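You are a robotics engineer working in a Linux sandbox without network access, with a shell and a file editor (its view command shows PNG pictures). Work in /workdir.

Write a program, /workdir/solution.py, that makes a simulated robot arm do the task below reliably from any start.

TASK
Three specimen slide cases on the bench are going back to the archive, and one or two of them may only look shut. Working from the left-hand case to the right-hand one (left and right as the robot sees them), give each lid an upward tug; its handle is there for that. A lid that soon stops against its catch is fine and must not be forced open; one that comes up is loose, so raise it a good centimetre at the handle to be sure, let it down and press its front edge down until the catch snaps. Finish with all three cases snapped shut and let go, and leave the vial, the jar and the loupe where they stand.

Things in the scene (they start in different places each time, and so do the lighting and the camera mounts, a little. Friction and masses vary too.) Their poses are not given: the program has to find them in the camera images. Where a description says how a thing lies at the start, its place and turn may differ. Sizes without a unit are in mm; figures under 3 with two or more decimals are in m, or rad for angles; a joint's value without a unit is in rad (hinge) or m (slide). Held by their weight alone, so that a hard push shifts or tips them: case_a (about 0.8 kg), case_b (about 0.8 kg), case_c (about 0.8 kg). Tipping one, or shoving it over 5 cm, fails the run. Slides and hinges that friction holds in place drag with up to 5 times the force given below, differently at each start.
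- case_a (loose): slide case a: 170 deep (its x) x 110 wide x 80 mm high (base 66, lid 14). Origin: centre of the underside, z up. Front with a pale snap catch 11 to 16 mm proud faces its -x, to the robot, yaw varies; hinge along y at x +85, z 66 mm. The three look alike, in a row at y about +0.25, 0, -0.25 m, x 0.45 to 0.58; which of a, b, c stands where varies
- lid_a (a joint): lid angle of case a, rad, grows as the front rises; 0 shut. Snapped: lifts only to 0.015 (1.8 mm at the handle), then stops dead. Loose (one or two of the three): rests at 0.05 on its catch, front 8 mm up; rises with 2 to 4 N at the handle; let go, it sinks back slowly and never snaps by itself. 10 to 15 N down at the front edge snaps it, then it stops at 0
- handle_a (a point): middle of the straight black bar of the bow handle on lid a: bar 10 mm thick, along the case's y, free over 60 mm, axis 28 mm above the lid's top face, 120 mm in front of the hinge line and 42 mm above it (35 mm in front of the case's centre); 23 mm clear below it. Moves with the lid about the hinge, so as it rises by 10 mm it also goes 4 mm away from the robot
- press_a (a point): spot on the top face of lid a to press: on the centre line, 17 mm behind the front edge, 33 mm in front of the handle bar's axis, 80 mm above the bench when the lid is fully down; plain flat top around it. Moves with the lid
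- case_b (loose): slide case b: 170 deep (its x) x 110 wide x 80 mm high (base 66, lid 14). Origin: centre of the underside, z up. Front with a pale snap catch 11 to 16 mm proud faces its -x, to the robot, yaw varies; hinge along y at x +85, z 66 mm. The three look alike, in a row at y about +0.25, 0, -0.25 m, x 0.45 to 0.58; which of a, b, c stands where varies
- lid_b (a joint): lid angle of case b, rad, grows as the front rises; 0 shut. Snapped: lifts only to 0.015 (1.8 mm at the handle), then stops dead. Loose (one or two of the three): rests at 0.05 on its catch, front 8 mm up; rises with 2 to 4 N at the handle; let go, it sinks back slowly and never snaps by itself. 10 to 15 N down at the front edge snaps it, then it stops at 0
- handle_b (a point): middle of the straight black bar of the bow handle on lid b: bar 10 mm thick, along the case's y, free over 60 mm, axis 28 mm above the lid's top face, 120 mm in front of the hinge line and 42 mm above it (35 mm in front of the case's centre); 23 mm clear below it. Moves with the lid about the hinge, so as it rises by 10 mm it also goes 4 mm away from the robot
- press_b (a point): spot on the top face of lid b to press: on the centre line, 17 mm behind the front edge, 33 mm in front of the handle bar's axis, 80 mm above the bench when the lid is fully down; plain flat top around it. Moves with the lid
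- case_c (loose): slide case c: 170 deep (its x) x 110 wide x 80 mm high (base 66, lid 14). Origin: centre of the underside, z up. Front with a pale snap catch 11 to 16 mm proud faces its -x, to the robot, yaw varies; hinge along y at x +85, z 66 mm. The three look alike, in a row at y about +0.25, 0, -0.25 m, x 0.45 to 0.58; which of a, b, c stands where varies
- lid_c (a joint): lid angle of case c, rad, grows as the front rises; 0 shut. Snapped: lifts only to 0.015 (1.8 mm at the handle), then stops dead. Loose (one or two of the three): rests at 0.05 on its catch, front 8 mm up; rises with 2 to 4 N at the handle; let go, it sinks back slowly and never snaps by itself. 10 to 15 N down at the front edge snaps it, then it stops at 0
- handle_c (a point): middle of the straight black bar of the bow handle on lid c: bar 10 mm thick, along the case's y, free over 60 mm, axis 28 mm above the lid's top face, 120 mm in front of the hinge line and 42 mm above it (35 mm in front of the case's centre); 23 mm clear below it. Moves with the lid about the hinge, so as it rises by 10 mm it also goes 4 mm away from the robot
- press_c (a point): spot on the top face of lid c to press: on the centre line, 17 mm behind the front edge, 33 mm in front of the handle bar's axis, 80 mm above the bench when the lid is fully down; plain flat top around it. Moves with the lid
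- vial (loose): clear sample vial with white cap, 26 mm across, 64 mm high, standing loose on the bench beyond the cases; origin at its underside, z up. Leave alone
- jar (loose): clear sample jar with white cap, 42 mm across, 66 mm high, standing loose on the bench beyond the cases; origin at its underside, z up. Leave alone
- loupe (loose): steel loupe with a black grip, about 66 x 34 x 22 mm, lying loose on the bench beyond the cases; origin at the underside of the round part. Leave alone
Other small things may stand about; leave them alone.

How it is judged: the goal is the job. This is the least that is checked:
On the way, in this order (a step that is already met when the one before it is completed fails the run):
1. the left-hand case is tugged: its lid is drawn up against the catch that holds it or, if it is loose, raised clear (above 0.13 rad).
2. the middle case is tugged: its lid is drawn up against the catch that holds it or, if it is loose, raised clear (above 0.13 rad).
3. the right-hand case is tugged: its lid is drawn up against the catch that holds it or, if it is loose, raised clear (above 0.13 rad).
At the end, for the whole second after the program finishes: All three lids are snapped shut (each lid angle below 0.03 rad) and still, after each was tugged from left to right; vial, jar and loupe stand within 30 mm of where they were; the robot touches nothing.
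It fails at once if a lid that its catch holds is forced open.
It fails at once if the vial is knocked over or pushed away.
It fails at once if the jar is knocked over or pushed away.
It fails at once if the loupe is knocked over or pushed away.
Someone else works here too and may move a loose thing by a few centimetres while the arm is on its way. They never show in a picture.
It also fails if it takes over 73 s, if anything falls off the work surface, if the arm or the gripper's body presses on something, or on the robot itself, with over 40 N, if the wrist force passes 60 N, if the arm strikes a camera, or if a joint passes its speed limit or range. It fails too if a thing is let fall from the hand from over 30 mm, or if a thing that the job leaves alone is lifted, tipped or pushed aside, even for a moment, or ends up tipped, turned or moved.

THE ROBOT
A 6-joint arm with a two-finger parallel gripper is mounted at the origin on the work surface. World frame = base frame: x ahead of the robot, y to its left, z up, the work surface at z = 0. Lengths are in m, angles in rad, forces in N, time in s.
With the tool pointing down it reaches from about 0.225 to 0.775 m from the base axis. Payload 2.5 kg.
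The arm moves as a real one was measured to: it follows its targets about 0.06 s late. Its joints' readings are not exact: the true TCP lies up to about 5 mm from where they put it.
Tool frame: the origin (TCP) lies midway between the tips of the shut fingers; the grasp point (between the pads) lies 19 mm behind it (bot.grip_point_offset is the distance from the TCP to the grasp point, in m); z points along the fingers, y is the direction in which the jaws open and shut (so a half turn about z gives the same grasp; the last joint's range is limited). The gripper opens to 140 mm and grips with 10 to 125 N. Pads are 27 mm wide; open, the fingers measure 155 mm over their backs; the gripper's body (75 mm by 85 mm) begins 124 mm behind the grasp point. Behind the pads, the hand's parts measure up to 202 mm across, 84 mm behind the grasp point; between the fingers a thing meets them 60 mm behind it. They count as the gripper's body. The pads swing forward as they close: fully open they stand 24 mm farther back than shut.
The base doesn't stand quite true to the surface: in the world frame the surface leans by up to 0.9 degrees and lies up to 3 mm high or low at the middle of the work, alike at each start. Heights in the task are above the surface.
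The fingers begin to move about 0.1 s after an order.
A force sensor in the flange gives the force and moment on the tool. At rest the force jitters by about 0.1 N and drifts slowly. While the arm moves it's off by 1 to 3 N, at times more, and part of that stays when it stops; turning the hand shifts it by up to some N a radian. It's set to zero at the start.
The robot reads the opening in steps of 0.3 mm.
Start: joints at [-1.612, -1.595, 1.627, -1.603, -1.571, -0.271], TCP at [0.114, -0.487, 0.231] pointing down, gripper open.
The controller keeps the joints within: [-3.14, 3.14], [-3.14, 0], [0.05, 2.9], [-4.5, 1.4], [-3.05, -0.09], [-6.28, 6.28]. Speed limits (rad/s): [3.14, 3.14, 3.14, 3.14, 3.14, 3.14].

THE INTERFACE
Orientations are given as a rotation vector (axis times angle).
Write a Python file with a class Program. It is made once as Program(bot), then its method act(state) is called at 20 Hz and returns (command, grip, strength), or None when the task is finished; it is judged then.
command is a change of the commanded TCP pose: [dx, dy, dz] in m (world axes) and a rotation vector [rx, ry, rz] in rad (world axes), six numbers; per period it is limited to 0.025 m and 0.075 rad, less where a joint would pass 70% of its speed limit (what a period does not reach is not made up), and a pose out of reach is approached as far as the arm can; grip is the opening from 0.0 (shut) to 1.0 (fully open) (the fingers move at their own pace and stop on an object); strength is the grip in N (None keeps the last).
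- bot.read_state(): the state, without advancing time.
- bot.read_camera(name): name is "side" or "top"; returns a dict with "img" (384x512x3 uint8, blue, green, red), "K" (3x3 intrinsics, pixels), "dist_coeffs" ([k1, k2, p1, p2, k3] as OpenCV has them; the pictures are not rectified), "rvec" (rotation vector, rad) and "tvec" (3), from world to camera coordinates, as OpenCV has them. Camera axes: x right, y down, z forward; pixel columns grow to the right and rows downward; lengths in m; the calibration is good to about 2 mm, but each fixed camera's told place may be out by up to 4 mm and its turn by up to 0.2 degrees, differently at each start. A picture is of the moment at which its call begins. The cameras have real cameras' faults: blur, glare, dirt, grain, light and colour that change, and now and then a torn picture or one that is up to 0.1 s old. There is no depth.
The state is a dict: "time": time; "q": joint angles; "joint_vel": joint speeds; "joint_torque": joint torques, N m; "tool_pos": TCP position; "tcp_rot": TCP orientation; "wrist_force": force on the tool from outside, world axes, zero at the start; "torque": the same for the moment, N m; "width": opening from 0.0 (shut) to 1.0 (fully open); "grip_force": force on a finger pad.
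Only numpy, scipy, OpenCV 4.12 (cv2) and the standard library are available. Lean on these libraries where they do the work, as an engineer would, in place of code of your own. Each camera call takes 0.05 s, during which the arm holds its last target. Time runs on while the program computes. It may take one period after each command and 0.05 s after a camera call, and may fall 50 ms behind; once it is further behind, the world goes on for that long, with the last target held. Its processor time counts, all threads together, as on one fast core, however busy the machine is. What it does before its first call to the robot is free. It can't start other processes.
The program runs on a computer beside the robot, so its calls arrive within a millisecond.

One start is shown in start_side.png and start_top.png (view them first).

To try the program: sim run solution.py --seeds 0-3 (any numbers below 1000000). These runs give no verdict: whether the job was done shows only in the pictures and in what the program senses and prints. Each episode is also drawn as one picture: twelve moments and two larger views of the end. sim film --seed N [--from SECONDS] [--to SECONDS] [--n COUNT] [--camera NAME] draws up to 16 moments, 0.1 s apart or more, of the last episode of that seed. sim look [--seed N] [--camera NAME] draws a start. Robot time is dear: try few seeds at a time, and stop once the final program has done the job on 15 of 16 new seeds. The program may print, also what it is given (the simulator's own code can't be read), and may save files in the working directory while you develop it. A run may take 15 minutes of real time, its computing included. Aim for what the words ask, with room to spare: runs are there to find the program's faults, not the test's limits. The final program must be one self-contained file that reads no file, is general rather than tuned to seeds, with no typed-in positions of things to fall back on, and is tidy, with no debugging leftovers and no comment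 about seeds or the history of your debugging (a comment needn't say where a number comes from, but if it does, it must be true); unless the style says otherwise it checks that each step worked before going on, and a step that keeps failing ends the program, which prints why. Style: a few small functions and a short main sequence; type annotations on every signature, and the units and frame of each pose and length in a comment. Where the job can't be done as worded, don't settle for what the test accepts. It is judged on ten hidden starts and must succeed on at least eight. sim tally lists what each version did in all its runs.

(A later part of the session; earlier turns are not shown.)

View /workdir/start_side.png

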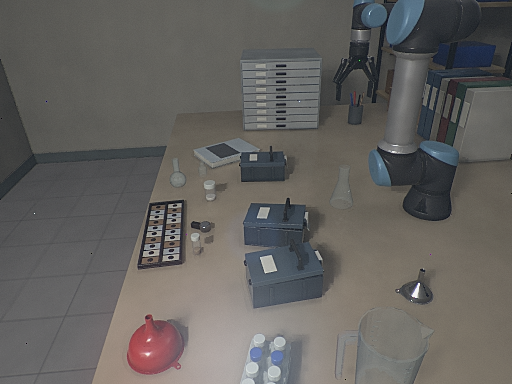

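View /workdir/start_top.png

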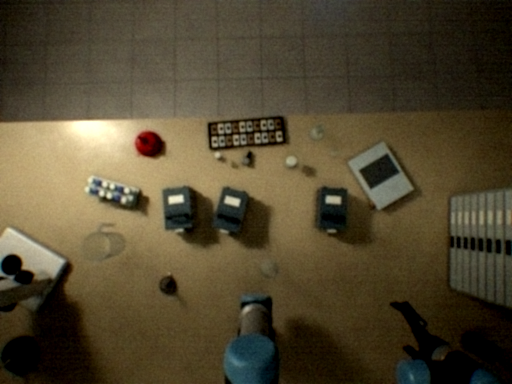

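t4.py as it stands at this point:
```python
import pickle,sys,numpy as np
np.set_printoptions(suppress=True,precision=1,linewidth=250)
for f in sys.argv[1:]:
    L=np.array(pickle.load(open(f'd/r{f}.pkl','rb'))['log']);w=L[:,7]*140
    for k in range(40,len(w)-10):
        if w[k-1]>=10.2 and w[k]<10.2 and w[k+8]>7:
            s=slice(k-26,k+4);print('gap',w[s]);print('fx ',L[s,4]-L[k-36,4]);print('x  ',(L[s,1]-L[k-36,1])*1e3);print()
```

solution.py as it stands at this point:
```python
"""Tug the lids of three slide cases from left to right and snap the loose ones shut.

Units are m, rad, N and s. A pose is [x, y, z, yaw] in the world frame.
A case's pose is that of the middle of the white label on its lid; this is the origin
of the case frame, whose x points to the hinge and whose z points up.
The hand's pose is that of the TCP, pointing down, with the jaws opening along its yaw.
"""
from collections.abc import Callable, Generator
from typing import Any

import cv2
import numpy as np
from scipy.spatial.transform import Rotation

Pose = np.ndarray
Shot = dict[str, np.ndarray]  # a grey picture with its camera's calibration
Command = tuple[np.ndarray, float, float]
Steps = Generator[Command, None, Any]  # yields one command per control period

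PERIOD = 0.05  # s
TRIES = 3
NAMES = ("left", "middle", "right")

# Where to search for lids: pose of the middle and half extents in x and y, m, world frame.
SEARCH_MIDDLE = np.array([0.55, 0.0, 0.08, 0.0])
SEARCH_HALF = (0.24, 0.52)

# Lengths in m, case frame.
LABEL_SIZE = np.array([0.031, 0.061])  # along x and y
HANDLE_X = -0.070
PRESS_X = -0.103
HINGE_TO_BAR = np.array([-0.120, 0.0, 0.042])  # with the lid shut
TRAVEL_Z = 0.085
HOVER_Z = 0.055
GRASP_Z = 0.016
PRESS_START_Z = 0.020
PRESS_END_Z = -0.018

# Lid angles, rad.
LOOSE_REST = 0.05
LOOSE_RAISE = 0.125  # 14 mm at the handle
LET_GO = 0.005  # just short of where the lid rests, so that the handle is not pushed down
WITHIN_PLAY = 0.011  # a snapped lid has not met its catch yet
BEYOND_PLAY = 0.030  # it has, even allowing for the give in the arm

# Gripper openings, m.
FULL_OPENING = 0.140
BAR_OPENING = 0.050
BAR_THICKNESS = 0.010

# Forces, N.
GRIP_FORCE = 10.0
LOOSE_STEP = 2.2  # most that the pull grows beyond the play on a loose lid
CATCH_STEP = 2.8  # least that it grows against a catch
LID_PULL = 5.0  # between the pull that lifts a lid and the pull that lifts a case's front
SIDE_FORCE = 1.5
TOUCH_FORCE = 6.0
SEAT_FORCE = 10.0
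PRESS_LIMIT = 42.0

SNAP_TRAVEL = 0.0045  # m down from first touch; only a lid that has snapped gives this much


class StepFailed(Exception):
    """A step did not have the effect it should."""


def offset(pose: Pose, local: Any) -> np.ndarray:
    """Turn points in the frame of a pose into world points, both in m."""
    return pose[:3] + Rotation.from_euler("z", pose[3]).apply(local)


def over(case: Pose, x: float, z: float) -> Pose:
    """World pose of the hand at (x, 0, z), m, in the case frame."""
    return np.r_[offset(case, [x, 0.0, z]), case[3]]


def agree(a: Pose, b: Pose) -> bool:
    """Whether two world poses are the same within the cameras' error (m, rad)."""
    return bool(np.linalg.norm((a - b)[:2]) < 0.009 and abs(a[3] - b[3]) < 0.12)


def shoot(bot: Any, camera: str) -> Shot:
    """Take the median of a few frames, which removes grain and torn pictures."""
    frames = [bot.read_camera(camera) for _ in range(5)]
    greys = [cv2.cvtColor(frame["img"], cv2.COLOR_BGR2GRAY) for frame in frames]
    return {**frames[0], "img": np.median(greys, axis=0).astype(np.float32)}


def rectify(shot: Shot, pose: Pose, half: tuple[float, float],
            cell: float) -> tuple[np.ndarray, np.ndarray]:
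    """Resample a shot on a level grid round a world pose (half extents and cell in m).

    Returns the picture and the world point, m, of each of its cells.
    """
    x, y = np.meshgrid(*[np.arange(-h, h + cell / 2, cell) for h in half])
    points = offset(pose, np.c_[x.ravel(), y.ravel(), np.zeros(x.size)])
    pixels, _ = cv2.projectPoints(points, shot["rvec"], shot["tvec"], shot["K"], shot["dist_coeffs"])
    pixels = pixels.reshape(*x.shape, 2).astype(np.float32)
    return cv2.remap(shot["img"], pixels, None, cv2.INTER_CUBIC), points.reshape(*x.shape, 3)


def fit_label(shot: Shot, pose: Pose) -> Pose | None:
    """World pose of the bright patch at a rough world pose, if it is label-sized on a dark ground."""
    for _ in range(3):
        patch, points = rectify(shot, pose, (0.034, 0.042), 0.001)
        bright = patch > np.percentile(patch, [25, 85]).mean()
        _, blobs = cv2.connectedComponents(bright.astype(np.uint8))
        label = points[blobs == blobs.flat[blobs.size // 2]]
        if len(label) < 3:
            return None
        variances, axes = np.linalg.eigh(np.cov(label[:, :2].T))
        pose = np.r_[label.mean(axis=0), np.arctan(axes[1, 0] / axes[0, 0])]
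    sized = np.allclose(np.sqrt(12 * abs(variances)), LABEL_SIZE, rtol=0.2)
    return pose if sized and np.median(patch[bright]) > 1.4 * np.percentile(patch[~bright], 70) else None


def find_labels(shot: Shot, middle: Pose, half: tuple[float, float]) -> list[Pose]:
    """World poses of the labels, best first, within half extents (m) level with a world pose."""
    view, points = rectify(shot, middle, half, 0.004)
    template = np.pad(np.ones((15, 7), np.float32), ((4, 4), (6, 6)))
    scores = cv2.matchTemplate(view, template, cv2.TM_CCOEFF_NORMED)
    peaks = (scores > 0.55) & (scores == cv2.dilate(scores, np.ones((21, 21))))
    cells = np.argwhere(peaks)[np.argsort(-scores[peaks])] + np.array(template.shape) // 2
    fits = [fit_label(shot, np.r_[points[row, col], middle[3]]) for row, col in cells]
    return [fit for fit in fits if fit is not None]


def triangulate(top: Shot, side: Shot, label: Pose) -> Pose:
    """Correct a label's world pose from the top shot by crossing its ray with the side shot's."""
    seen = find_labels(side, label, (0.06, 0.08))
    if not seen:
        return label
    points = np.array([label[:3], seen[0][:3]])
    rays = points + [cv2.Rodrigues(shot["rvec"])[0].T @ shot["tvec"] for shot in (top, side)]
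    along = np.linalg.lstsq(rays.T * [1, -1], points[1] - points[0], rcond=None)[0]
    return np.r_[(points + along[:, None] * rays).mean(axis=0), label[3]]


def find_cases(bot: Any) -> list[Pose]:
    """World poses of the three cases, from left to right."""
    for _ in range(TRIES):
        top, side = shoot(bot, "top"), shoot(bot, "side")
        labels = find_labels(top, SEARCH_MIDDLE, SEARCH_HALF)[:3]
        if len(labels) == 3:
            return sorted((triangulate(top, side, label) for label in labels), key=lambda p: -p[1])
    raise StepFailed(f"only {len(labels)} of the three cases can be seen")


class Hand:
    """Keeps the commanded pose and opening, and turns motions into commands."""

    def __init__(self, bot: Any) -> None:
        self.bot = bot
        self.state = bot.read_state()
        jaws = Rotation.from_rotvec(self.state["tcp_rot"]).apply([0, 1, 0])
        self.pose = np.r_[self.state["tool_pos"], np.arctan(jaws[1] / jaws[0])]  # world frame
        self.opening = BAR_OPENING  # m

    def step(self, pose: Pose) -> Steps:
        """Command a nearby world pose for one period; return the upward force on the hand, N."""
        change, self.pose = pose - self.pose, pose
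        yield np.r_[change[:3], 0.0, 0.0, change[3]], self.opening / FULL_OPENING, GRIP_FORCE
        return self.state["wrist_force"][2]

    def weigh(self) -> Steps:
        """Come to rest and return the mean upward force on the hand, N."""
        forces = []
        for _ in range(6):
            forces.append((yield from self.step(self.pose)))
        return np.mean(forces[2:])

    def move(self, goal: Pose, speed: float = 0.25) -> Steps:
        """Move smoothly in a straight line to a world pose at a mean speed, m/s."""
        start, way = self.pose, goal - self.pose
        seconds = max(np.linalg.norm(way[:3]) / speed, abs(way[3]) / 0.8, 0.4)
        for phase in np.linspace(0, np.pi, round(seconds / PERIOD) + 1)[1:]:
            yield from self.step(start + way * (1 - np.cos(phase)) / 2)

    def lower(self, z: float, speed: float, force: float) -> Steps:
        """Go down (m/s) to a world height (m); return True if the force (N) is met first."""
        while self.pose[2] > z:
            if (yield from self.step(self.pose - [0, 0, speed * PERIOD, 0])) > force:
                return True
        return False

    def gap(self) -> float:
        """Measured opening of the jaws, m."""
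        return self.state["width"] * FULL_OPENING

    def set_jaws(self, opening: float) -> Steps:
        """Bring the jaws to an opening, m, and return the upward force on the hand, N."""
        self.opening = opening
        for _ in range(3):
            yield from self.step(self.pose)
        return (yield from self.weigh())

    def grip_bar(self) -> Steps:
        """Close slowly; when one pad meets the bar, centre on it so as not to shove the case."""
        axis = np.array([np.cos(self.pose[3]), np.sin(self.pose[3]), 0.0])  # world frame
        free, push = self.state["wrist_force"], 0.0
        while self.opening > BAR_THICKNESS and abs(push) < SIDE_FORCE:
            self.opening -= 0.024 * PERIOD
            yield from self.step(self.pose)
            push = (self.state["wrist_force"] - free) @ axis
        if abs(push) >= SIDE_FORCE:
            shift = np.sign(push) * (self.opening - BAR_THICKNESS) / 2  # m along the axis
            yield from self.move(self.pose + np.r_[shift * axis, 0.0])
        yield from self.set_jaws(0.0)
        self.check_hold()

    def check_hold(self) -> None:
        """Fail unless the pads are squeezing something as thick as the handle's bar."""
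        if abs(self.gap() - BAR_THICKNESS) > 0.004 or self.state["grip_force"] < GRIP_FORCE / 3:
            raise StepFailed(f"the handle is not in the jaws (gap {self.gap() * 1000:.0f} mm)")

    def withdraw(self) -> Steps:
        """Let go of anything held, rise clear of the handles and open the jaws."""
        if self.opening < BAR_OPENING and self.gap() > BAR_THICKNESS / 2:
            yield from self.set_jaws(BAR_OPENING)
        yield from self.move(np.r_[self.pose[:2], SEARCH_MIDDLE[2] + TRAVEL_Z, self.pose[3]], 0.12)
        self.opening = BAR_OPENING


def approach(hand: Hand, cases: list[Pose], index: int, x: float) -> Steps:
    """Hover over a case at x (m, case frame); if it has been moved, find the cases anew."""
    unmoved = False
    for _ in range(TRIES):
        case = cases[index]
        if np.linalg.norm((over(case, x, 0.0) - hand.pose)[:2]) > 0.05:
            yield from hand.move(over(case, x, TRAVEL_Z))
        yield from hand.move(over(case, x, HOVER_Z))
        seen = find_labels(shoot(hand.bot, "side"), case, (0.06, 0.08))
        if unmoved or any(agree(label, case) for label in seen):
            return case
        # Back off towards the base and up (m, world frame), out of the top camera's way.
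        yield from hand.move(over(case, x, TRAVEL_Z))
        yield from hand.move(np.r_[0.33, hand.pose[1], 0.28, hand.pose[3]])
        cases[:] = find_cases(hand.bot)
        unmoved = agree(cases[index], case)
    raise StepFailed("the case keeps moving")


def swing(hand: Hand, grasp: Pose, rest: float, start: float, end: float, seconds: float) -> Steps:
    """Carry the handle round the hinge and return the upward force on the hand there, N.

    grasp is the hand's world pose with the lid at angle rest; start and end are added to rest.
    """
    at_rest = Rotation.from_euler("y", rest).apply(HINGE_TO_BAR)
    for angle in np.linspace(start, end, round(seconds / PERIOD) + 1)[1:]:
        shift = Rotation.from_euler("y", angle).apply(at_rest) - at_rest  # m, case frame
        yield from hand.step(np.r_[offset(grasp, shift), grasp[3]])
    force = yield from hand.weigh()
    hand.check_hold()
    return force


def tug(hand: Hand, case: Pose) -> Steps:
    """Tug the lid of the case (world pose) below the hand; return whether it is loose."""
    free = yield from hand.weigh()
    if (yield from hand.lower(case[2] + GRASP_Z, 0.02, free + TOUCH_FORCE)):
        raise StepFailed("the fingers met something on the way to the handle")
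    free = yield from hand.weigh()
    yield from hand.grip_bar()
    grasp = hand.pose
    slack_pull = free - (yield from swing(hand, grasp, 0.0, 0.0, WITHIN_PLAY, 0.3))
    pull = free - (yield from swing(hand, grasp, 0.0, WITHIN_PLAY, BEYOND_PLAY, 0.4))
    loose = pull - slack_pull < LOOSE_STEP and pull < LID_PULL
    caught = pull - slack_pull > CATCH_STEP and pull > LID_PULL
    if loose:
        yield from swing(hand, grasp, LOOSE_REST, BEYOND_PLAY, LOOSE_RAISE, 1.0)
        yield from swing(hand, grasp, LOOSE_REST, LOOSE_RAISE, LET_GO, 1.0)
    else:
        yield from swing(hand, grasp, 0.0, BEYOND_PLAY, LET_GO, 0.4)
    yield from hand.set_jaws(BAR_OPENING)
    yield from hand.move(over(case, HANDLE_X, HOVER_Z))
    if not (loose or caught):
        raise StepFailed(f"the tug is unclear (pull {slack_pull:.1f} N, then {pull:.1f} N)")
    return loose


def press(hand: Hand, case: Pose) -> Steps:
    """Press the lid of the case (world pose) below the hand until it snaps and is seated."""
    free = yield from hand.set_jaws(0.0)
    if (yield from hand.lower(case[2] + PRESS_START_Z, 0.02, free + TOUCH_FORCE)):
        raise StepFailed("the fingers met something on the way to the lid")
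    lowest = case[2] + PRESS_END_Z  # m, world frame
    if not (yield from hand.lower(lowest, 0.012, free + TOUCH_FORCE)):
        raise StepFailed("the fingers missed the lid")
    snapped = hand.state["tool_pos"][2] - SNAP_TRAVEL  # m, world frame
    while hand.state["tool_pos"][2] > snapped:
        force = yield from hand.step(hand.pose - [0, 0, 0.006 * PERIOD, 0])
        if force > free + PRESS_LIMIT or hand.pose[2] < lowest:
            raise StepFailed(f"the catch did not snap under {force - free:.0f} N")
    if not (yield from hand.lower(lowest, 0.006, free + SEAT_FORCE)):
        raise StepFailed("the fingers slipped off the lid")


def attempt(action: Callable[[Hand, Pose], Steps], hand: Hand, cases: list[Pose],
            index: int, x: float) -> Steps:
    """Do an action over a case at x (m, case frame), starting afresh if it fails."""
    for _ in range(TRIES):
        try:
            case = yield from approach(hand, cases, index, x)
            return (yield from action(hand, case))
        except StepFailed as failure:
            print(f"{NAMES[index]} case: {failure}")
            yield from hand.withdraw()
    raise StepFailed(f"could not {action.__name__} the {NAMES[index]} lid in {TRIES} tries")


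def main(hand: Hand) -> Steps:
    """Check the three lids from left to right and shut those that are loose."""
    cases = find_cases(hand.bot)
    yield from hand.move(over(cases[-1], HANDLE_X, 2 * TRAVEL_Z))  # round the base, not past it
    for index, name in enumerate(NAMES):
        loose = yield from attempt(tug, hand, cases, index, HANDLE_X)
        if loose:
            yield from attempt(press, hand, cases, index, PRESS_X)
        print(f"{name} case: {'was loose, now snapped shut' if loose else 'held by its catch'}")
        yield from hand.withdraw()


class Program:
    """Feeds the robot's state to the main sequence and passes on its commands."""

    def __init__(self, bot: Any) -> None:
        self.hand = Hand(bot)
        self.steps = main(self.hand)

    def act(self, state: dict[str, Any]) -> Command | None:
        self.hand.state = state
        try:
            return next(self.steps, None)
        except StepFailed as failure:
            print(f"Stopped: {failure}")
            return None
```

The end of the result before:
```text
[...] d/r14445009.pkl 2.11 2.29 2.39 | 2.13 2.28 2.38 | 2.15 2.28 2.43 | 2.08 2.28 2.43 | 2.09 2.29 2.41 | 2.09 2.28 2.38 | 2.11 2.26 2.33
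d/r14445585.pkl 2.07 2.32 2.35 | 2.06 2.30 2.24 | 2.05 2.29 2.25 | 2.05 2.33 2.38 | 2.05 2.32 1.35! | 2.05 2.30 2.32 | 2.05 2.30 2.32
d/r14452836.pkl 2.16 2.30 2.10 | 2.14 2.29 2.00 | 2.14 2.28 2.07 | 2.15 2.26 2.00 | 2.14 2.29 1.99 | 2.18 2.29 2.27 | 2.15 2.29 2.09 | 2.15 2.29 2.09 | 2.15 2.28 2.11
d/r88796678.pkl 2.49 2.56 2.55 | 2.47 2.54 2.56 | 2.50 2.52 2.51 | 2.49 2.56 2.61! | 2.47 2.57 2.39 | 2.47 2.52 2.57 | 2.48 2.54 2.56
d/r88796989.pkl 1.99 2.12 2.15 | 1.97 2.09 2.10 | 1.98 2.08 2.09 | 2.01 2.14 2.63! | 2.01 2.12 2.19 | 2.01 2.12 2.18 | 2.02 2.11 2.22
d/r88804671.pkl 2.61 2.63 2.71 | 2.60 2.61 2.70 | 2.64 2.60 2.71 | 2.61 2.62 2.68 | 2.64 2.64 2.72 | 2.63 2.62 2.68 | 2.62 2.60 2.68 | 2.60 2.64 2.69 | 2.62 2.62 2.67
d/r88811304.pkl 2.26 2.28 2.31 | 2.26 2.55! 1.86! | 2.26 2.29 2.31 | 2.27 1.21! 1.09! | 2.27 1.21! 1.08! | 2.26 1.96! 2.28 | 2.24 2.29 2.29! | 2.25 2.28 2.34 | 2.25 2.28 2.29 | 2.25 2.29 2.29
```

```bash
cd /workdir; cat > ed.py <<'E'
s=open('solution.py').read()
def rep(a,b):
    global s
    assert a in s,a
    s=s.replace(a,b)
rep("SIDE_FORCE = 1.5\n","")
rep("SNAP_TRAVEL = 0.0045","PAD_MOMENT = 0.06  # N m at the wrist: a pad has met the bar\nSNAP_TRAVEL = 0.0045")
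rep("SIDE_FORCE","PAD_MOMENT")
rep('free, push = self.state["wrist_force"], 0.0','free, push = self.state["torque"], 0.0')
rep('push = (self.state["wrist_force"] - free) @ axis','push = (self.state["torque"] - free) @ np.cross([0, 0, -1], axis)')
open('solution.py','w').write(s)
E
python3 ed.py; sed -i "s/st\['width'\]\])/st['width'],st['grip_force'],st['torque']])/" wrap.txt
sed -i "s/print('fx ',L\[s,4\]-L\[k-36,4\])/print('gf ',L[s,8]);print('ty ',(L[s,10]-L[k-36,10])*100)/" t4.py
cat solution.py wrap.txt > dev.py; sim run dev.py --seeds 2 | tee o.txt; python3 t4.py $(grep -o 'id [0-9]*' o.txt | cut -c4-)
```

```text
seed 2: ran (53.25 s)
  peaks (forces smoothed over 0.04 s; joint_speed as a share of its limit): {'wrist_N': 28.93, 'joint_speed': 0.42}; upsets: ['case_a was moved 19 mm at 4.2 s']
  printed:
    survey t=0.5 [[591, 362, 85, -17], [533, 36, 79, 5], [496, -322, 71, -14]]
    survey t=7.2 [[607, 353, 84, -17], [533, 36, 79, 5], [496, -322, 71, -14]]
      tug step 0.6 pull [3.0, 3.6, 3.4, 0.8] rise [1.1, 3.3, 14.0, 0.6]
      press peak 29.1 last 12.0 travel 7.7 endz-label 1.2
    left case: was loose, now snapped shut
      tug step 0.7 pull [2.8, 3.5, 2.7, 0.5] rise [1.2, 3.4, 14.1, 0.6]
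      press peak 28.5 last 10.8 travel 7.5 endz-label 2.1
    middle case: was loose, now snapped shut
      tug step 4.7 pull [2.4, 7.1, 1.0] rise [1.2, 3.0, 0.4]
    right case: held by its catch
    shift [[0, 4, 2], [3, 4, 2], [1, -1, -2]] id 15685246
seed 2 drawn, picture: /workdir/pics/film_21_2.png
1 run
gap [40.6 39.2 38.1 36.7 35.6 34.5 33.2 32.1 31.  29.6 28.5 27.1 26.  24.9 23.6 22.5 21.4 20.  18.9 17.5 16.4 15.3 14.  12.9 11.8 10.4  9.6  9.6  9.6  9.6]
gf  [0.  0.  0.  0.  0.  0.  0.  0.  0.  0.  0.  0.  0.  0.  0.  0.  0.  0.  0.  0.  0.  0.  0.  0.  0.3 0.  7.2 7.2 7.2 7.2]
ty  [ -0.1   0.    0.7  -0.7  -0.8   0.2   0.3   0.4   0.3  -0.3   0.1  -0.5  -0.    0.4   0.6  -0.4   0.1  -0.2   0.2   0.4  -1.    0.2  -0.2  -0.4 -21.5   1.6   2.3 -12.2 -23.7 -22.2]
x   [ 0.   0.   0.   0.   0.   0.   0.   0.   0.   0.   0.   0.   0.   0.   0.   0.   0.   0.   0.   0.   0.   0.   0.   0.   0.1  0.1  0.1 -0.  -0.  -0.1]

gap [36.7 35.6 34.5 33.2 32.1 31.  29.6 28.5 27.1 26.  24.9 23.6 22.5 21.4 20.  18.9 17.5 16.4 16.4 16.4 16.4 16.4 16.4 16.4 16.4 16.4  9.   9.   9.   9. ]
gf  [ 0.   0.   0.   0.   0.   0.   0.   0.   0.   0.   0.   0.   0.   0.   0.   0.7  0.   0.   0.   0.   0.   0.   0.   0.   0.   0.  12.6 12.6 12.6 12.6]
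ty  [-2.9 -1.8 -0.8 -1.8 -1.9 -0.8 -1.2 -2.2 -1.6 -0.8 -1.1 -1.3 -1.7 -1.7 -1.4 43.4 -4.6 -4.  -3.6 -2.5 -0.9 -2.5 -1.8 -0.  -0.9 -1.6 -6.8 17.8 17.9 18.4]
x   [ 0.   0.   0.   0.  -0.   0.   0.   0.  -0.  -0.   0.   0.   0.   0.   0.  -0.1 -0.1 -0.2 -0.5 -0.9 -1.5 -2.1 -2.6 -3.  -3.2 -3.2 -3.2 -3.2 -3.2 -3.2]

gap [40.6 39.2 38.1 36.7 35.6 34.5 33.2 32.1 31.  29.6 28.5 27.1 26.  24.9 23.6 22.5 21.4 21.1 21.1 21.1 21.1 21.1 21.1 21.1 21.1 11.2  9.   9.   9.   9. ]
gf  [ 0.   0.   0.   0.   0.   0.   0.   0.   0.   0.   0.   0.   0.   0.   0.4  0.   0.   0.   0.   0.   0.   0.   0.   0.   0.   0.  11.8 11.8 11.8 11.8]
ty  [-1.8 -1.2 -0.8 -1.3  0.3 -1.2 -1.6 -0.6 -1.4 -0.9 -0.3 -1.9 -0.4 -0.3 23.4 -4.4 -3.1 -2.4 -3.  -0.6  1.5  1.3  3.1  2.7  0.7 -0.9  9.4  6.8  7.3  8.4]
x   [-0.  -0.  -0.  -0.  -0.  -0.  -0.  -0.  -0.  -0.  -0.  -0.  -0.  -0.  -0.1 -0.1 -0.3 -0.8 -1.6 -2.6 -3.6 -4.5 -5.1 -5.4 -5.5 -5.5 -5.4 -5.4 -5.4 -5.4]
```

```bash
cd /workdir; cat > ed.py <<'E'
s=open('solution.py').read()
def rep(a,b):
    global s
    assert s.count(a)==1,a
    s=s.replace(a,b)
a=s.index('        free, push = self.state["torque"]');b=s.index("        yield from self.set_jaws(0.0)\n        self.check_hold()")
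s=s[:a]+'''        free = self.state["torque"]
        while self.opening > BAR_THICKNESS:
            self.opening -= 0.024 * PERIOD
            yield from self.step(self.pose)
            moment = (self.state["torque"] - free) @ np.cross([0, 0, -1], axis)
            if abs(moment) > PAD_MOMENT and self.state["grip_force"] > 0:
                shift = np.sign(moment) * (self.opening - BAR_THICKNESS) / 2  # m along the axis
                yield from self.move(self.pose + np.r_[shift * axis, 0.0])
                break
'''+s[b:]
rep('''    return pose if sized and np.median(patch[bright]) > 1.4 * np.percentile(patch[~bright], 70) else None
''','''    if sized and np.median(patch[bright]) > 1.4 * np.percentile(patch[~bright], 70):
        return pose
    return None
''')
rep("  # round the base, not past it","  # keeps wide of the base")
open('solution.py','w').write(s)
E
python3 ed.py; sed -n 20,70p solution.py; sed -n 150,340p solution.py; sim run solution.py --seeds 100-107
```

```text
PERIOD = 0.05  # s
TRIES = 3
NAMES = ("left", "middle", "right")

# Where to search for lids: pose of the middle and half extents in x and y, m, world frame.
SEARCH_MIDDLE = np.array([0.55, 0.0, 0.08, 0.0])
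SEARCH_HALF = (0.24, 0.52)

# Lengths in m, case frame.
LABEL_SIZE = np.array([0.031, 0.061])  # along x and y
HANDLE_X = -0.070
PRESS_X = -0.103
HINGE_TO_BAR = np.array([-0.120, 0.0, 0.042])  # with the lid shut
TRAVEL_Z = 0.085
HOVER_Z = 0.055
GRASP_Z = 0.016
PRESS_START_Z = 0.020
PRESS_END_Z = -0.018

# Lid angles, rad.
LOOSE_REST = 0.05
LOOSE_RAISE = 0.125  # 14 mm at the handle
LET_GO = 0.005  # just short of where the lid rests, so that the handle is not pushed down
WITHIN_PLAY = 0.011  # a snapped lid has not met its catch yet
BEYOND_PLAY = 0.030  # it has, even allowing for the give in the arm

# Gripper openings, m.
FULL_OPENING = 0.140
BAR_OPENING = 0.050
BAR_THICKNESS = 0.010

# Forces, N.
GRIP_FORCE = 10.0
LOOSE_STEP = 2.2  # most that the pull grows beyond the play on a loose lid
CATCH_STEP = 2.8  # least that it grows against a catch
LID_PULL = 5.0  # between the pull that lifts a lid and the pull that lifts a case's front
TOUCH_FORCE = 6.0
SEAT_FORCE = 10.0
PRESS_LIMIT = 42.0

PAD_MOMENT = 0.06  # N m at the wrist: a pad has met the bar
SNAP_TRAVEL = 0.0045  # m down from first touch; only a lid that has snapped gives this much


class StepFailed(Exception):
    """A step did not have the effect it should."""


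def offset(pose: Pose, local: Any) -> np.ndarray:
    """Turn points in the frame of a pose into world points, both in m."""
    return pose[:3] + Rotation.from_euler("z", pose[3]).apply(local)


class Hand:
    """Keeps the commanded pose and opening, and turns motions into commands."""

    def __init__(self, bot: Any) -> None:
        self.bot = bot
        self.state = bot.read_state()
        jaws = Rotation.from_rotvec(self.state["tcp_rot"]).apply([0, 1, 0])
        self.pose = np.r_[self.state["tool_pos"], np.arctan(jaws[1] / jaws[0])]  # world frame
        self.opening = BAR_OPENING  # m

    def step(self, pose: Pose) -> Steps:
        """Command a nearby world pose for one period; return the upward force on the hand, N."""
        change, self.pose = pose - self.pose, pose
        yield np.r_[change[:3], 0.0, 0.0, change[3]], self.opening / FULL_OPENING, GRIP_FORCE
        return self.state["wrist_force"][2]

    def weigh(self) -> Steps:
        """Come to rest and return the mean upward force on the hand, N."""
        forces = []
        for _ in range(6):
            forces.append((yield from self.step(self.pose)))
        return np.mean(forces[2:])

    def move(self, goal: Pose, speed: float = 0.25) -> Steps:
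        """Move smoothly in a straight line to a world pose at a mean speed, m/s."""
        start, way = self.pose, goal - self.pose
        seconds = max(np.linalg.norm(way[:3]) / speed, abs(way[3]) / 0.8, 0.4)
        for phase in np.linspace(0, np.pi, round(seconds / PERIOD) + 1)[1:]:
            yield from self.step(start + way * (1 - np.cos(phase)) / 2)

    def lower(self, z: float, speed: float, force: float) -> Steps:
        """Go down (m/s) to a world height (m); return True if the force (N) is met first."""
        while self.pose[2] > z:
            if (yield from self.step(self.pose - [0, 0, speed * PERIOD, 0])) > force:
                return True
        return False

    def gap(self) -> float:
        """Measured opening of the jaws, m."""
        return self.state["width"] * FULL_OPENING

    def set_jaws(self, opening: float) -> Steps:
        """Bring the jaws to an opening, m, and return the upward force on the hand, N."""
        self.opening = opening
        for _ in range(3):
            yield from self.step(self.pose)
        return (yield from self.weigh())

    def grip_bar(self) -> Steps:
        """Close slowly; when one pad meets the bar, centre on it so as not to shove the case."""
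        axis = np.array([np.cos(self.pose[3]), np.sin(self.pose[3]), 0.0])  # world frame
        free = self.state["torque"]
        while self.opening > BAR_THICKNESS:
            self.opening -= 0.024 * PERIOD
            yield from self.step(self.pose)
            moment = (self.state["torque"] - free) @ np.cross([0, 0, -1], axis)
            if abs(moment) > PAD_MOMENT and self.state["grip_force"] > 0:
                shift = np.sign(moment) * (self.opening - BAR_THICKNESS) / 2  # m along the axis
                yield from self.move(self.pose + np.r_[shift * axis, 0.0])
                break
        yield from self.set_jaws(0.0)
        self.check_hold()

    def check_hold(self) -> None:
        """Fail unless the pads are squeezing something as thick as the handle's bar."""
        if abs(self.gap() - BAR_THICKNESS) > 0.004 or self.state["grip_force"] < GRIP_FORCE / 3:
            raise StepFailed(f"the handle is not in the jaws (gap {self.gap() * 1000:.0f} mm)")

    def withdraw(self) -> Steps:
        """Let go of anything held, rise clear of the handles and open the jaws."""
        if self.opening < BAR_OPENING and self.gap() > BAR_THICKNESS / 2:
            yield from self.set_jaws(BAR_OPENING)
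        yield from self.move(np.r_[self.pose[:2], SEARCH_MIDDLE[2] + TRAVEL_Z, self.pose[3]], 0.12)
        self.opening = BAR_OPENING


def approach(hand: Hand, cases: list[Pose], index: int, x: float) -> Steps:
    """Hover over a case at x (m, case frame); if it has been moved, find the cases anew."""
    unmoved = False
    for _ in range(TRIES):
        case = cases[index]
        if np.linalg.norm((over(case, x, 0.0) - hand.pose)[:2]) > 0.05:
            yield from hand.move(over(case, x, TRAVEL_Z))
        yield from hand.move(over(case, x, HOVER_Z))
        seen = find_labels(shoot(hand.bot, "side"), case, (0.06, 0.08))
        if unmoved or any(agree(label, case) for label in seen):
            return case
        # Back off towards the base and up (m, world frame), out of the top camera's way.
        yield from hand.move(over(case, x, TRAVEL_Z))
        yield from hand.move(np.r_[0.33, hand.pose[1], 0.28, hand.pose[3]])
        cases[:] = find_cases(hand.bot)
        unmoved = agree(cases[index], case)
    raise StepFailed("the case keeps moving")


def swing(hand: Hand, grasp: Pose, rest: float, start: float, end: float, seconds: float) -> Steps:
    """Carry the handle round the hinge and return the upward force on the hand there, N.

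    grasp is the hand's world pose with the lid at angle rest; start and end are added to rest.
    """
    at_rest = Rotation.from_euler("y", rest).apply(HINGE_TO_BAR)
    for angle in np.linspace(start, end, round(seconds / PERIOD) + 1)[1:]:
        shift = Rotation.from_euler("y", angle).apply(at_rest) - at_rest  # m, case frame
        yield from hand.step(np.r_[offset(grasp, shift), grasp[3]])
    force = yield from hand.weigh()
    hand.check_hold()
    return force


def tug(hand: Hand, case: Pose) -> Steps:
    """Tug the lid of the case (world pose) below the hand; return whether it is loose."""
    free = yield from hand.weigh()
    if (yield from hand.lower(case[2] + GRASP_Z, 0.02, free + TOUCH_FORCE)):
        raise StepFailed("the fingers met something on the way to the handle")
    free = yield from hand.weigh()
    yield from hand.grip_bar()
    grasp = hand.pose
    slack_pull = free - (yield from swing(hand, grasp, 0.0, 0.0, WITHIN_PLAY, 0.3))
    pull = free - (yield from swing(hand, grasp, 0.0, WITHIN_PLAY, BEYOND_PLAY, 0.4))
    loose = pull - slack_pull < LOOSE_STEP and pull < LID_PULL
    caught = pull - slack_pull > CATCH_STEP and pull > LID_PULL
    if loose:
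        yield from swing(hand, grasp, LOOSE_REST, BEYOND_PLAY, LOOSE_RAISE, 1.0)
        yield from swing(hand, grasp, LOOSE_REST, LOOSE_RAISE, LET_GO, 1.0)
    else:
        yield from swing(hand, grasp, 0.0, BEYOND_PLAY, LET_GO, 0.4)
    yield from hand.set_jaws(BAR_OPENING)
    yield from hand.move(over(case, HANDLE_X, HOVER_Z))
    if not (loose or caught):
        raise StepFailed(f"the tug is unclear (pull {slack_pull:.1f} N, then {pull:.1f} N)")
    return loose


def press(hand: Hand, case: Pose) -> Steps:
    """Press the lid of the case (world pose) below the hand until it snaps and is seated."""
    free = yield from hand.set_jaws(0.0)
    if (yield from hand.lower(case[2] + PRESS_START_Z, 0.02, free + TOUCH_FORCE)):
        raise StepFailed("the fingers met something on the way to the lid")
    lowest = case[2] + PRESS_END_Z  # m, world frame
    if not (yield from hand.lower(lowest, 0.012, free + TOUCH_FORCE)):
        raise StepFailed("the fingers missed the lid")
    snapped = hand.state["tool_pos"][2] - SNAP_TRAVEL  # m, world frame
    while hand.state["tool_pos"][2] > snapped:
        force = yield from hand.step(hand.pose - [0, 0, 0.006 * PERIOD, 0])
        if force > free + PRESS_LIMIT or hand.pose[2] < lowest:
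            raise StepFailed(f"the catch did not snap under {force - free:.0f} N")
    if not (yield from hand.lower(lowest, 0.006, free + SEAT_FORCE)):
        raise StepFailed("the fingers slipped off the lid")


def attempt(action: Callable[[Hand, Pose], Steps], hand: Hand, cases: list[Pose],
            index: int, x: float) -> Steps:
    """Do an action over a case at x (m, case frame), starting afresh if it fails."""
    for _ in range(TRIES):
        try:
            case = yield from approach(hand, cases, index, x)
            return (yield from action(hand, case))
        except StepFailed as failure:
            print(f"{NAMES[index]} case: {failure}")
            yield from hand.withdraw()
    raise StepFailed(f"could not {action.__name__} the {NAMES[index]} lid in {TRIES} tries")


def main(hand: Hand) -> Steps:
    """Check the three lids from left to right and shut those that are loose."""
    cases = find_cases(hand.bot)
    yield from hand.move(over(cases[-1], HANDLE_X, 2 * TRAVEL_Z))  # keeps wide of the base
    for index, name in enumerate(NAMES):
        loose = yield from attempt(tug, hand, cases, index, HANDLE_X)
        if loose:
            yield from attempt(press, hand, cases, index, PRESS_X)
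        print(f"{name} case: {'was loose, now snapped shut' if loose else 'held by its catch'}")
        yield from hand.withdraw()


class Program:
    """Feeds the robot's state to the main sequence and passes on its commands."""

    def __init__(self, bot: Any) -> None:
        self.hand = Hand(bot)
        self.steps = main(self.hand)

    def act(self, state: dict[str, Any]) -> Command | None:
        self.hand.state = state
        try:
            return next(self.steps, None)
        except StepFailed as failure:
            print(f"Stopped: {failure}")
            return None
seed 100: ran (48.05 s)
  peaks (forces smoothed over 0.04 s; joint_speed as a share of its limit): {'wrist_N': 26.73, 'joint_speed': 0.59}
  printed:
    left case: was loose, now snapped shut
    middle case: was loose, now snapped shut
    right case: held by its catch
seed 101: ran (49.75 s)
  peaks (forces smoothed over 0.04 s; joint_speed as a share of its limit): {'wrist_N': 28.42, 'joint_speed': 0.49}
  printed:
    left case: held by its catch
    middle case: was loose, now snapped shut
    right case: was loose, now snapped shut
seed 102: ran (54.3 s)
  peaks (forces smoothed over 0.04 s; joint_speed as a share of its limit): {'wrist_N': 28.37, 'joint_speed': 0.54}; upsets: ['case_a was moved 26 mm at 13.3 s']
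  printed:
    left case: held by its catch
    middle case: was loose, now snapped shut
    right case: was loose, now snapped shut
seed 103: ran (45.85 s)
  peaks (forces smoothed over 0.04 s; joint_speed as a share of its limit): {'wrist_N': 28.83, 'joint_speed': 0.4}; upsets: ['case_a was moved 18 mm at 23.8 s']
  printed:
    left case: held by its catch
    middle case: held by its catch
    right case: was loose, now snapped shut
seed 104: ran (41.6 s)
  peaks (forces smoothed over 0.04 s; joint_speed as a share of its limit): {'wrist_N': 27.77, 'joint_speed': 0.31}
  printed:
    left case: held by its catch
    middle case: was loose, now snapped shut
    right case: held by its catch
seed 105: ran (53.2 s)
  peaks (forces smoothed over 0.04 s; joint_speed as a share of its limit): {'wrist_N': 28.84, 'joint_speed': 0.46}; upsets: ['case_a was moved 29 mm at 3.7 s']
  printed:
    left case: was loose, now snapped shut
    middle case: held by its catch
    right case: was loose, now snapped shut
seed 106: ran (41.15 s)
  peaks (forces smoothed over 0.04 s; joint_speed as a share of its limit): {'wrist_N': 28.24, 'joint_speed': 0.4}
  printed:
    left case: held by its catch
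    middle case: held by its catch
    right case: was loose, now snapped shut
seed 107: ran (48.45 s)
  peaks (forces smoothed over 0.04 s; joint_speed as a share of its limit): {'wrist_N': 27.81, 'joint_speed': 0.35}
  printed:
    left case: held by its catch
    middle case: was loose, now snapped shut
    right case: was loose, now snapped shut
seed 100 drawn, picture: /workdir/pics/film_29_100.png
seed 101 drawn, picture: /workdir/pics/film_29_101.png
seed 102 drawn, picture: /workdir/pics/film_29_102.png
seed 103 drawn, picture: /workdir/pics/film_29_103.png
seed 104 drawn, picture: /workdir/pics/film_29_104.png
seed 105 drawn, picture: /workdir/pics/film_29_105.png
seed 106 drawn, picture: /workdir/pics/film_29_106.png
seed 107 drawn, picture: /workdir/pics/film_29_107.png
8 run
```

```bash
cd /workdir; cat > t5.py <<'E'
import numpy as np
r=np.random.default_rng(0);out=[]
def mv(a,b):
    w=b-a;T=max(np.linalg.norm(w[:3])/.25,abs(w[3])/.8,.4);p=a+w*((1-np.cos(np.linspace(0,np.pi,round(T/.05)+1)))/2)[:,None]
    q1=np.arctan2(p[:,1],p[:,0])-np.arcsin(.134/np.hypot(p[:,0],p[:,1]));v=np.maximum(abs(np.diff(q1)),abs(np.diff(q1-p[:,3])))/.05/3.14
    return v.max(),(np.linalg.norm(np.diff(p[:,:3],axis=0),axis=1)*np.clip(1-.7/v,0,1)).sum()*1e3
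for _ in range(5000):
    C=[np.array([r.uniform(.37,.58),y+r.uniform(-.11,.11),.165,r.uniform(-.56,.56)]) for y in(.25,0,-.25)]
    if min(C[0][1]-C[1][1],C[1][1]-C[2][1])<.14:continue
    P=[np.array([.114,-.487,.231,.23]),C[2]+[0,0,.085,0]]+C
    out.append(np.max([mv(a,b) for a,b in zip(P,P[1:])],0))
o=np.array(out);print(np.percentile(o,[50,95,99,100],axis=0))
E
python3 t5.py; cat > ends.py <<'E'
import cv2,sys,numpy as np
I=[cv2.resize(cv2.imread(f)[825:1075,810:1020],None,fx=2.3,fy=2.3,interpolation=2) for f in sys.argv[1:]]
cv2.imwrite('E.png',cv2.convertScaleAbs(np.vstack([np.hstack(I[:4]),np.hstack(I[4:])]),alpha=1.6))
E
python3 ends.py pics/film_29_10?.png
```

View /workdir/E.png

```text
[[0.44076828 0.        ]
 [0.62155655 0.        ]
 [0.66316813 0.        ]
 [0.72925281 1.30588247]]
```

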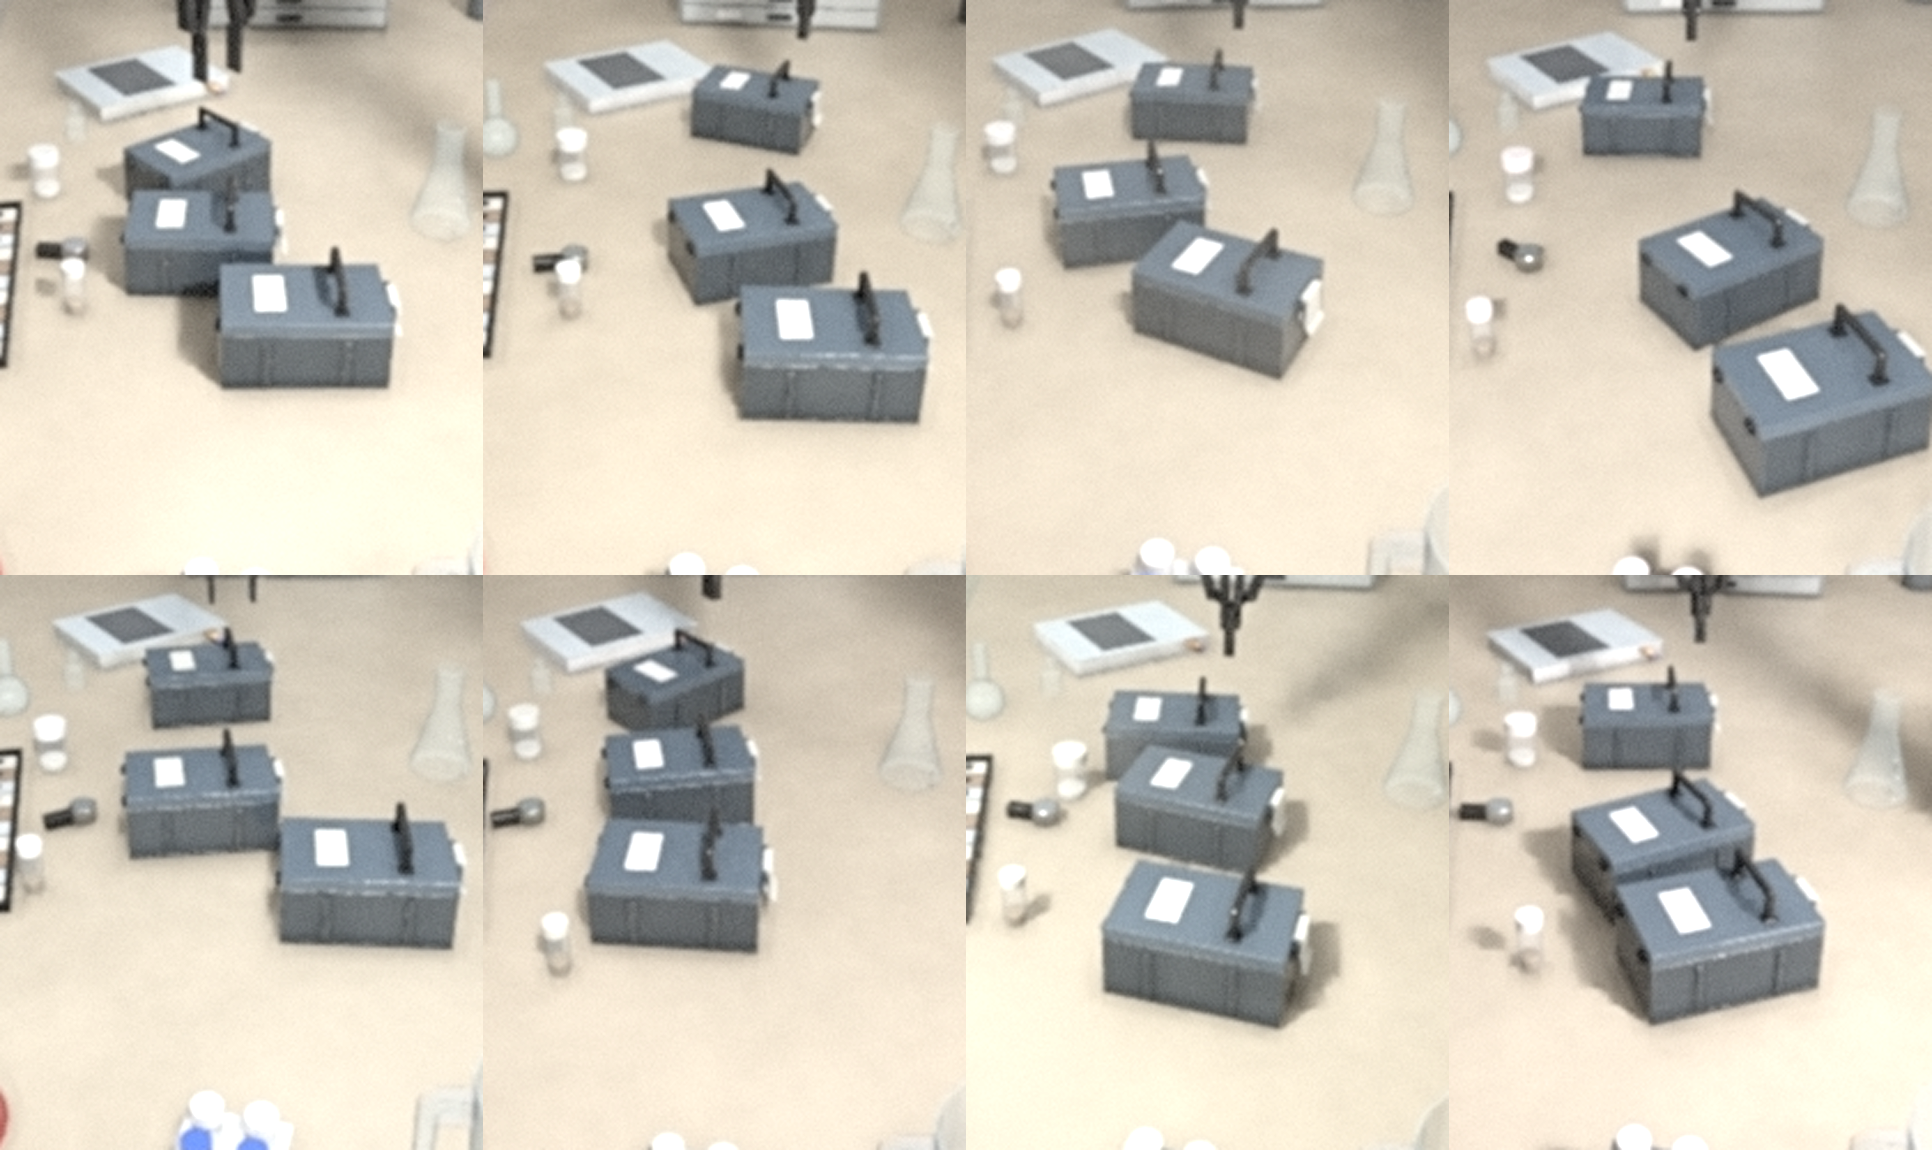

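```bash
cd /workdir; sim run solution.py --seeds 108-115 | tee o.txt; python3 ends.py $(grep -o '/workdir/pics/.*png' o.txt); sim tally
```

View /workdir/E.png

```text
seed 108: ran (52.05 s)
  peaks (forces smoothed over 0.04 s; joint_speed as a share of its limit): {'wrist_N': 28.18, 'joint_speed': 0.34}; upsets: ['case_a was moved 27 mm at 2.0 s']
  printed:
    left case: held by its catch
    middle case: was loose, now snapped shut
    right case: was loose, now snapped shut
seed 109: ran (47.75 s)
  peaks (forces smoothed over 0.04 s; joint_speed as a share of its limit): {'wrist_N': 28.15, 'joint_speed': 0.36}
  printed:
    left case: was loose, now snapped shut
    middle case: held by its catch
    right case: was loose, now snapped shut
seed 110: ran (50.4 s)
  peaks (forces smoothed over 0.04 s; joint_speed as a share of its limit): {'wrist_N': 28.56, 'joint_speed': 0.36}
  printed:
    left case: was loose, now snapped shut
    middle case: held by its catch
    right case: was loose, now snapped shut
seed 111: ran (50.05 s)
  peaks (forces smoothed over 0.04 s; joint_speed as a share of its limit): {'wrist_N': 28.5, 'joint_speed': 0.45}
  printed:
    left case: was loose, now snapped shut
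    middle case: held by its catch
    right case: was loose, now snapped shut
seed 112: ran (51.15 s)
  peaks (forces smoothed over 0.04 s; joint_speed as a share of its limit): {'wrist_N': 27.38, 'joint_speed': 0.45}
  printed:
    left case: was loose, now snapped shut
    middle case: held by its catch
    right case: was loose, now snapped shut
seed 113: ran (42.1 s)
  peaks (forces smoothed over 0.04 s; joint_speed as a share of its limit): {'wrist_N': 28.79, 'joint_speed': 0.36}
  printed:
    left case: held by its catch
    middle case: was loose, now snapped shut
    right case: held by its catch
seed 114: ran (49.5 s)
  peaks (forces smoothed over 0.04 s; joint_speed as a share of its limit): {'wrist_N': 25.91, 'joint_speed': 0.49}
  printed:
    left case: was loose, now snapped shut
    middle case: was loose, now snapped shut
    right case: held by its catch
seed 115: ran (48.8 s)
  peaks (forces smoothed over 0.04 s; joint_speed as a share of its limit): {'wrist_N': 28.22, 'joint_speed': 0.49}
  printed:
    left case: held by its catch
    middle case: was loose, now snapped shut
    right case: was loose, now snapped shut
seed 108 drawn, picture: /workdir/pics/film_37_108.png
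seed 109 drawn, picture: /workdir/pics/film_37_109.png
seed 110 drawn, picture: /workdir/pics/film_37_110.png
seed 111 drawn, picture: /workdir/pics/film_37_111.png
seed 112 drawn, picture: /workdir/pics/film_37_112.png
seed 113 drawn, picture: /workdir/pics/film_37_113.png
seed 114 drawn, picture: /workdir/pics/film_37_114.png
seed 115 drawn, picture: /workdir/pics/film_37_115.png
8 run
version 1, grab.py: 8 runs, on seeds 0-7; peak wrist force 0 N, highest fall 0 mm, largest shift of a thing to be left alone 0 mm
version 2, e1.py: 2 runs, on seeds 0-1; peak wrist force 24 N, highest fall 0 mm, largest shift of a thing to be left alone 0 mm
version 3, e2.py: 2 runs, on seeds 0-1; peak wrist force 40 N, highest fall 0 mm, largest shift of a thing to be left alone 0 mm
version 4, dev.py: 4 runs, on seeds 2-5; peak wrist force 29 N, highest fall 0 mm, largest shift of a thing to be left alone 0 mm
version 5, dev.py: 4 runs, on seeds 2,6-8; peak wrist force 29 N, highest fall 0 mm, largest shift of a thing to be left alone 0 mm
version 6, dev.py: 1 runs, on seeds 2; peak wrist force 29 N, highest fall 0 mm, largest shift of a thing to be left alone 0 mm
version 7, solution.py as it stands: 16 runs, on seeds 100-115; peak wrist force 29 N, highest fall 0 mm, largest shift of a thing to be left alone 0 mm
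```

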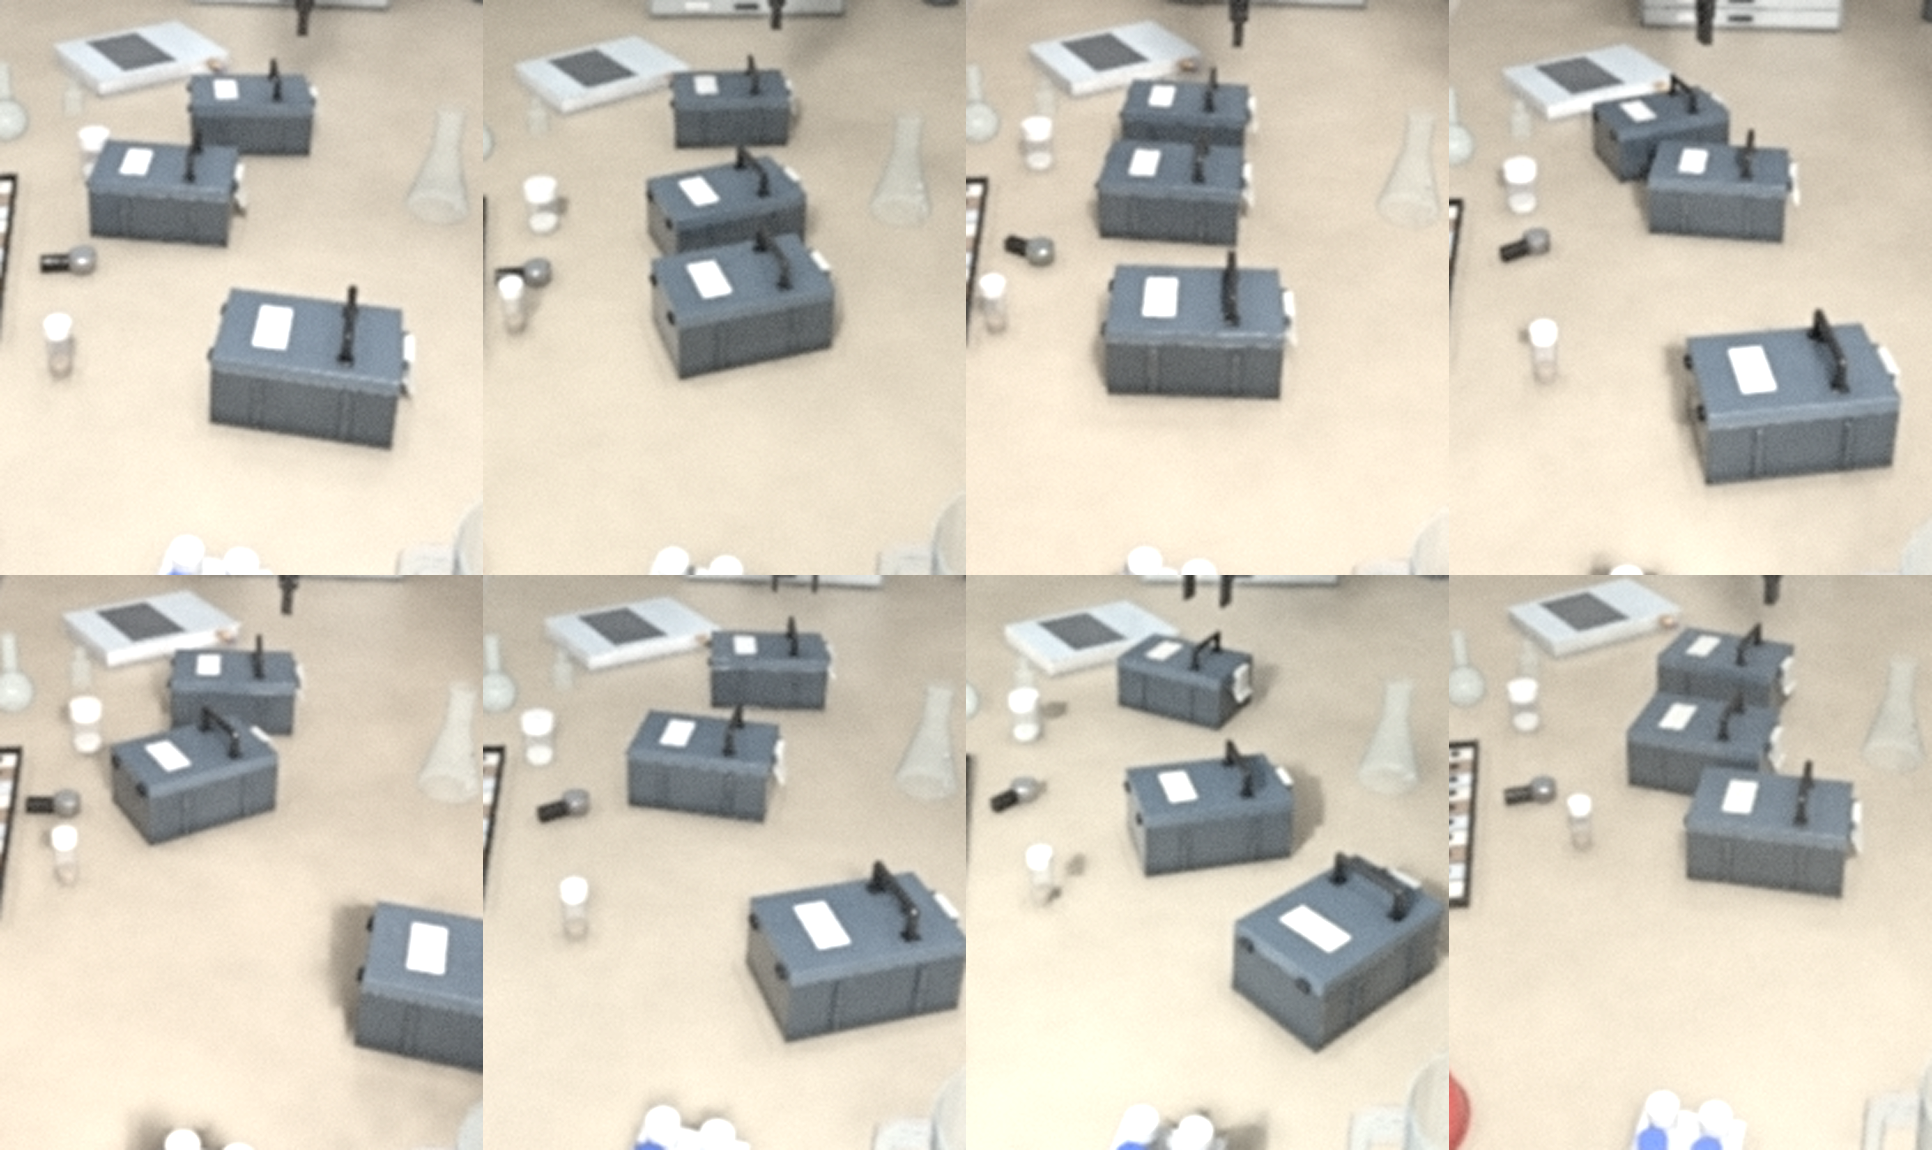

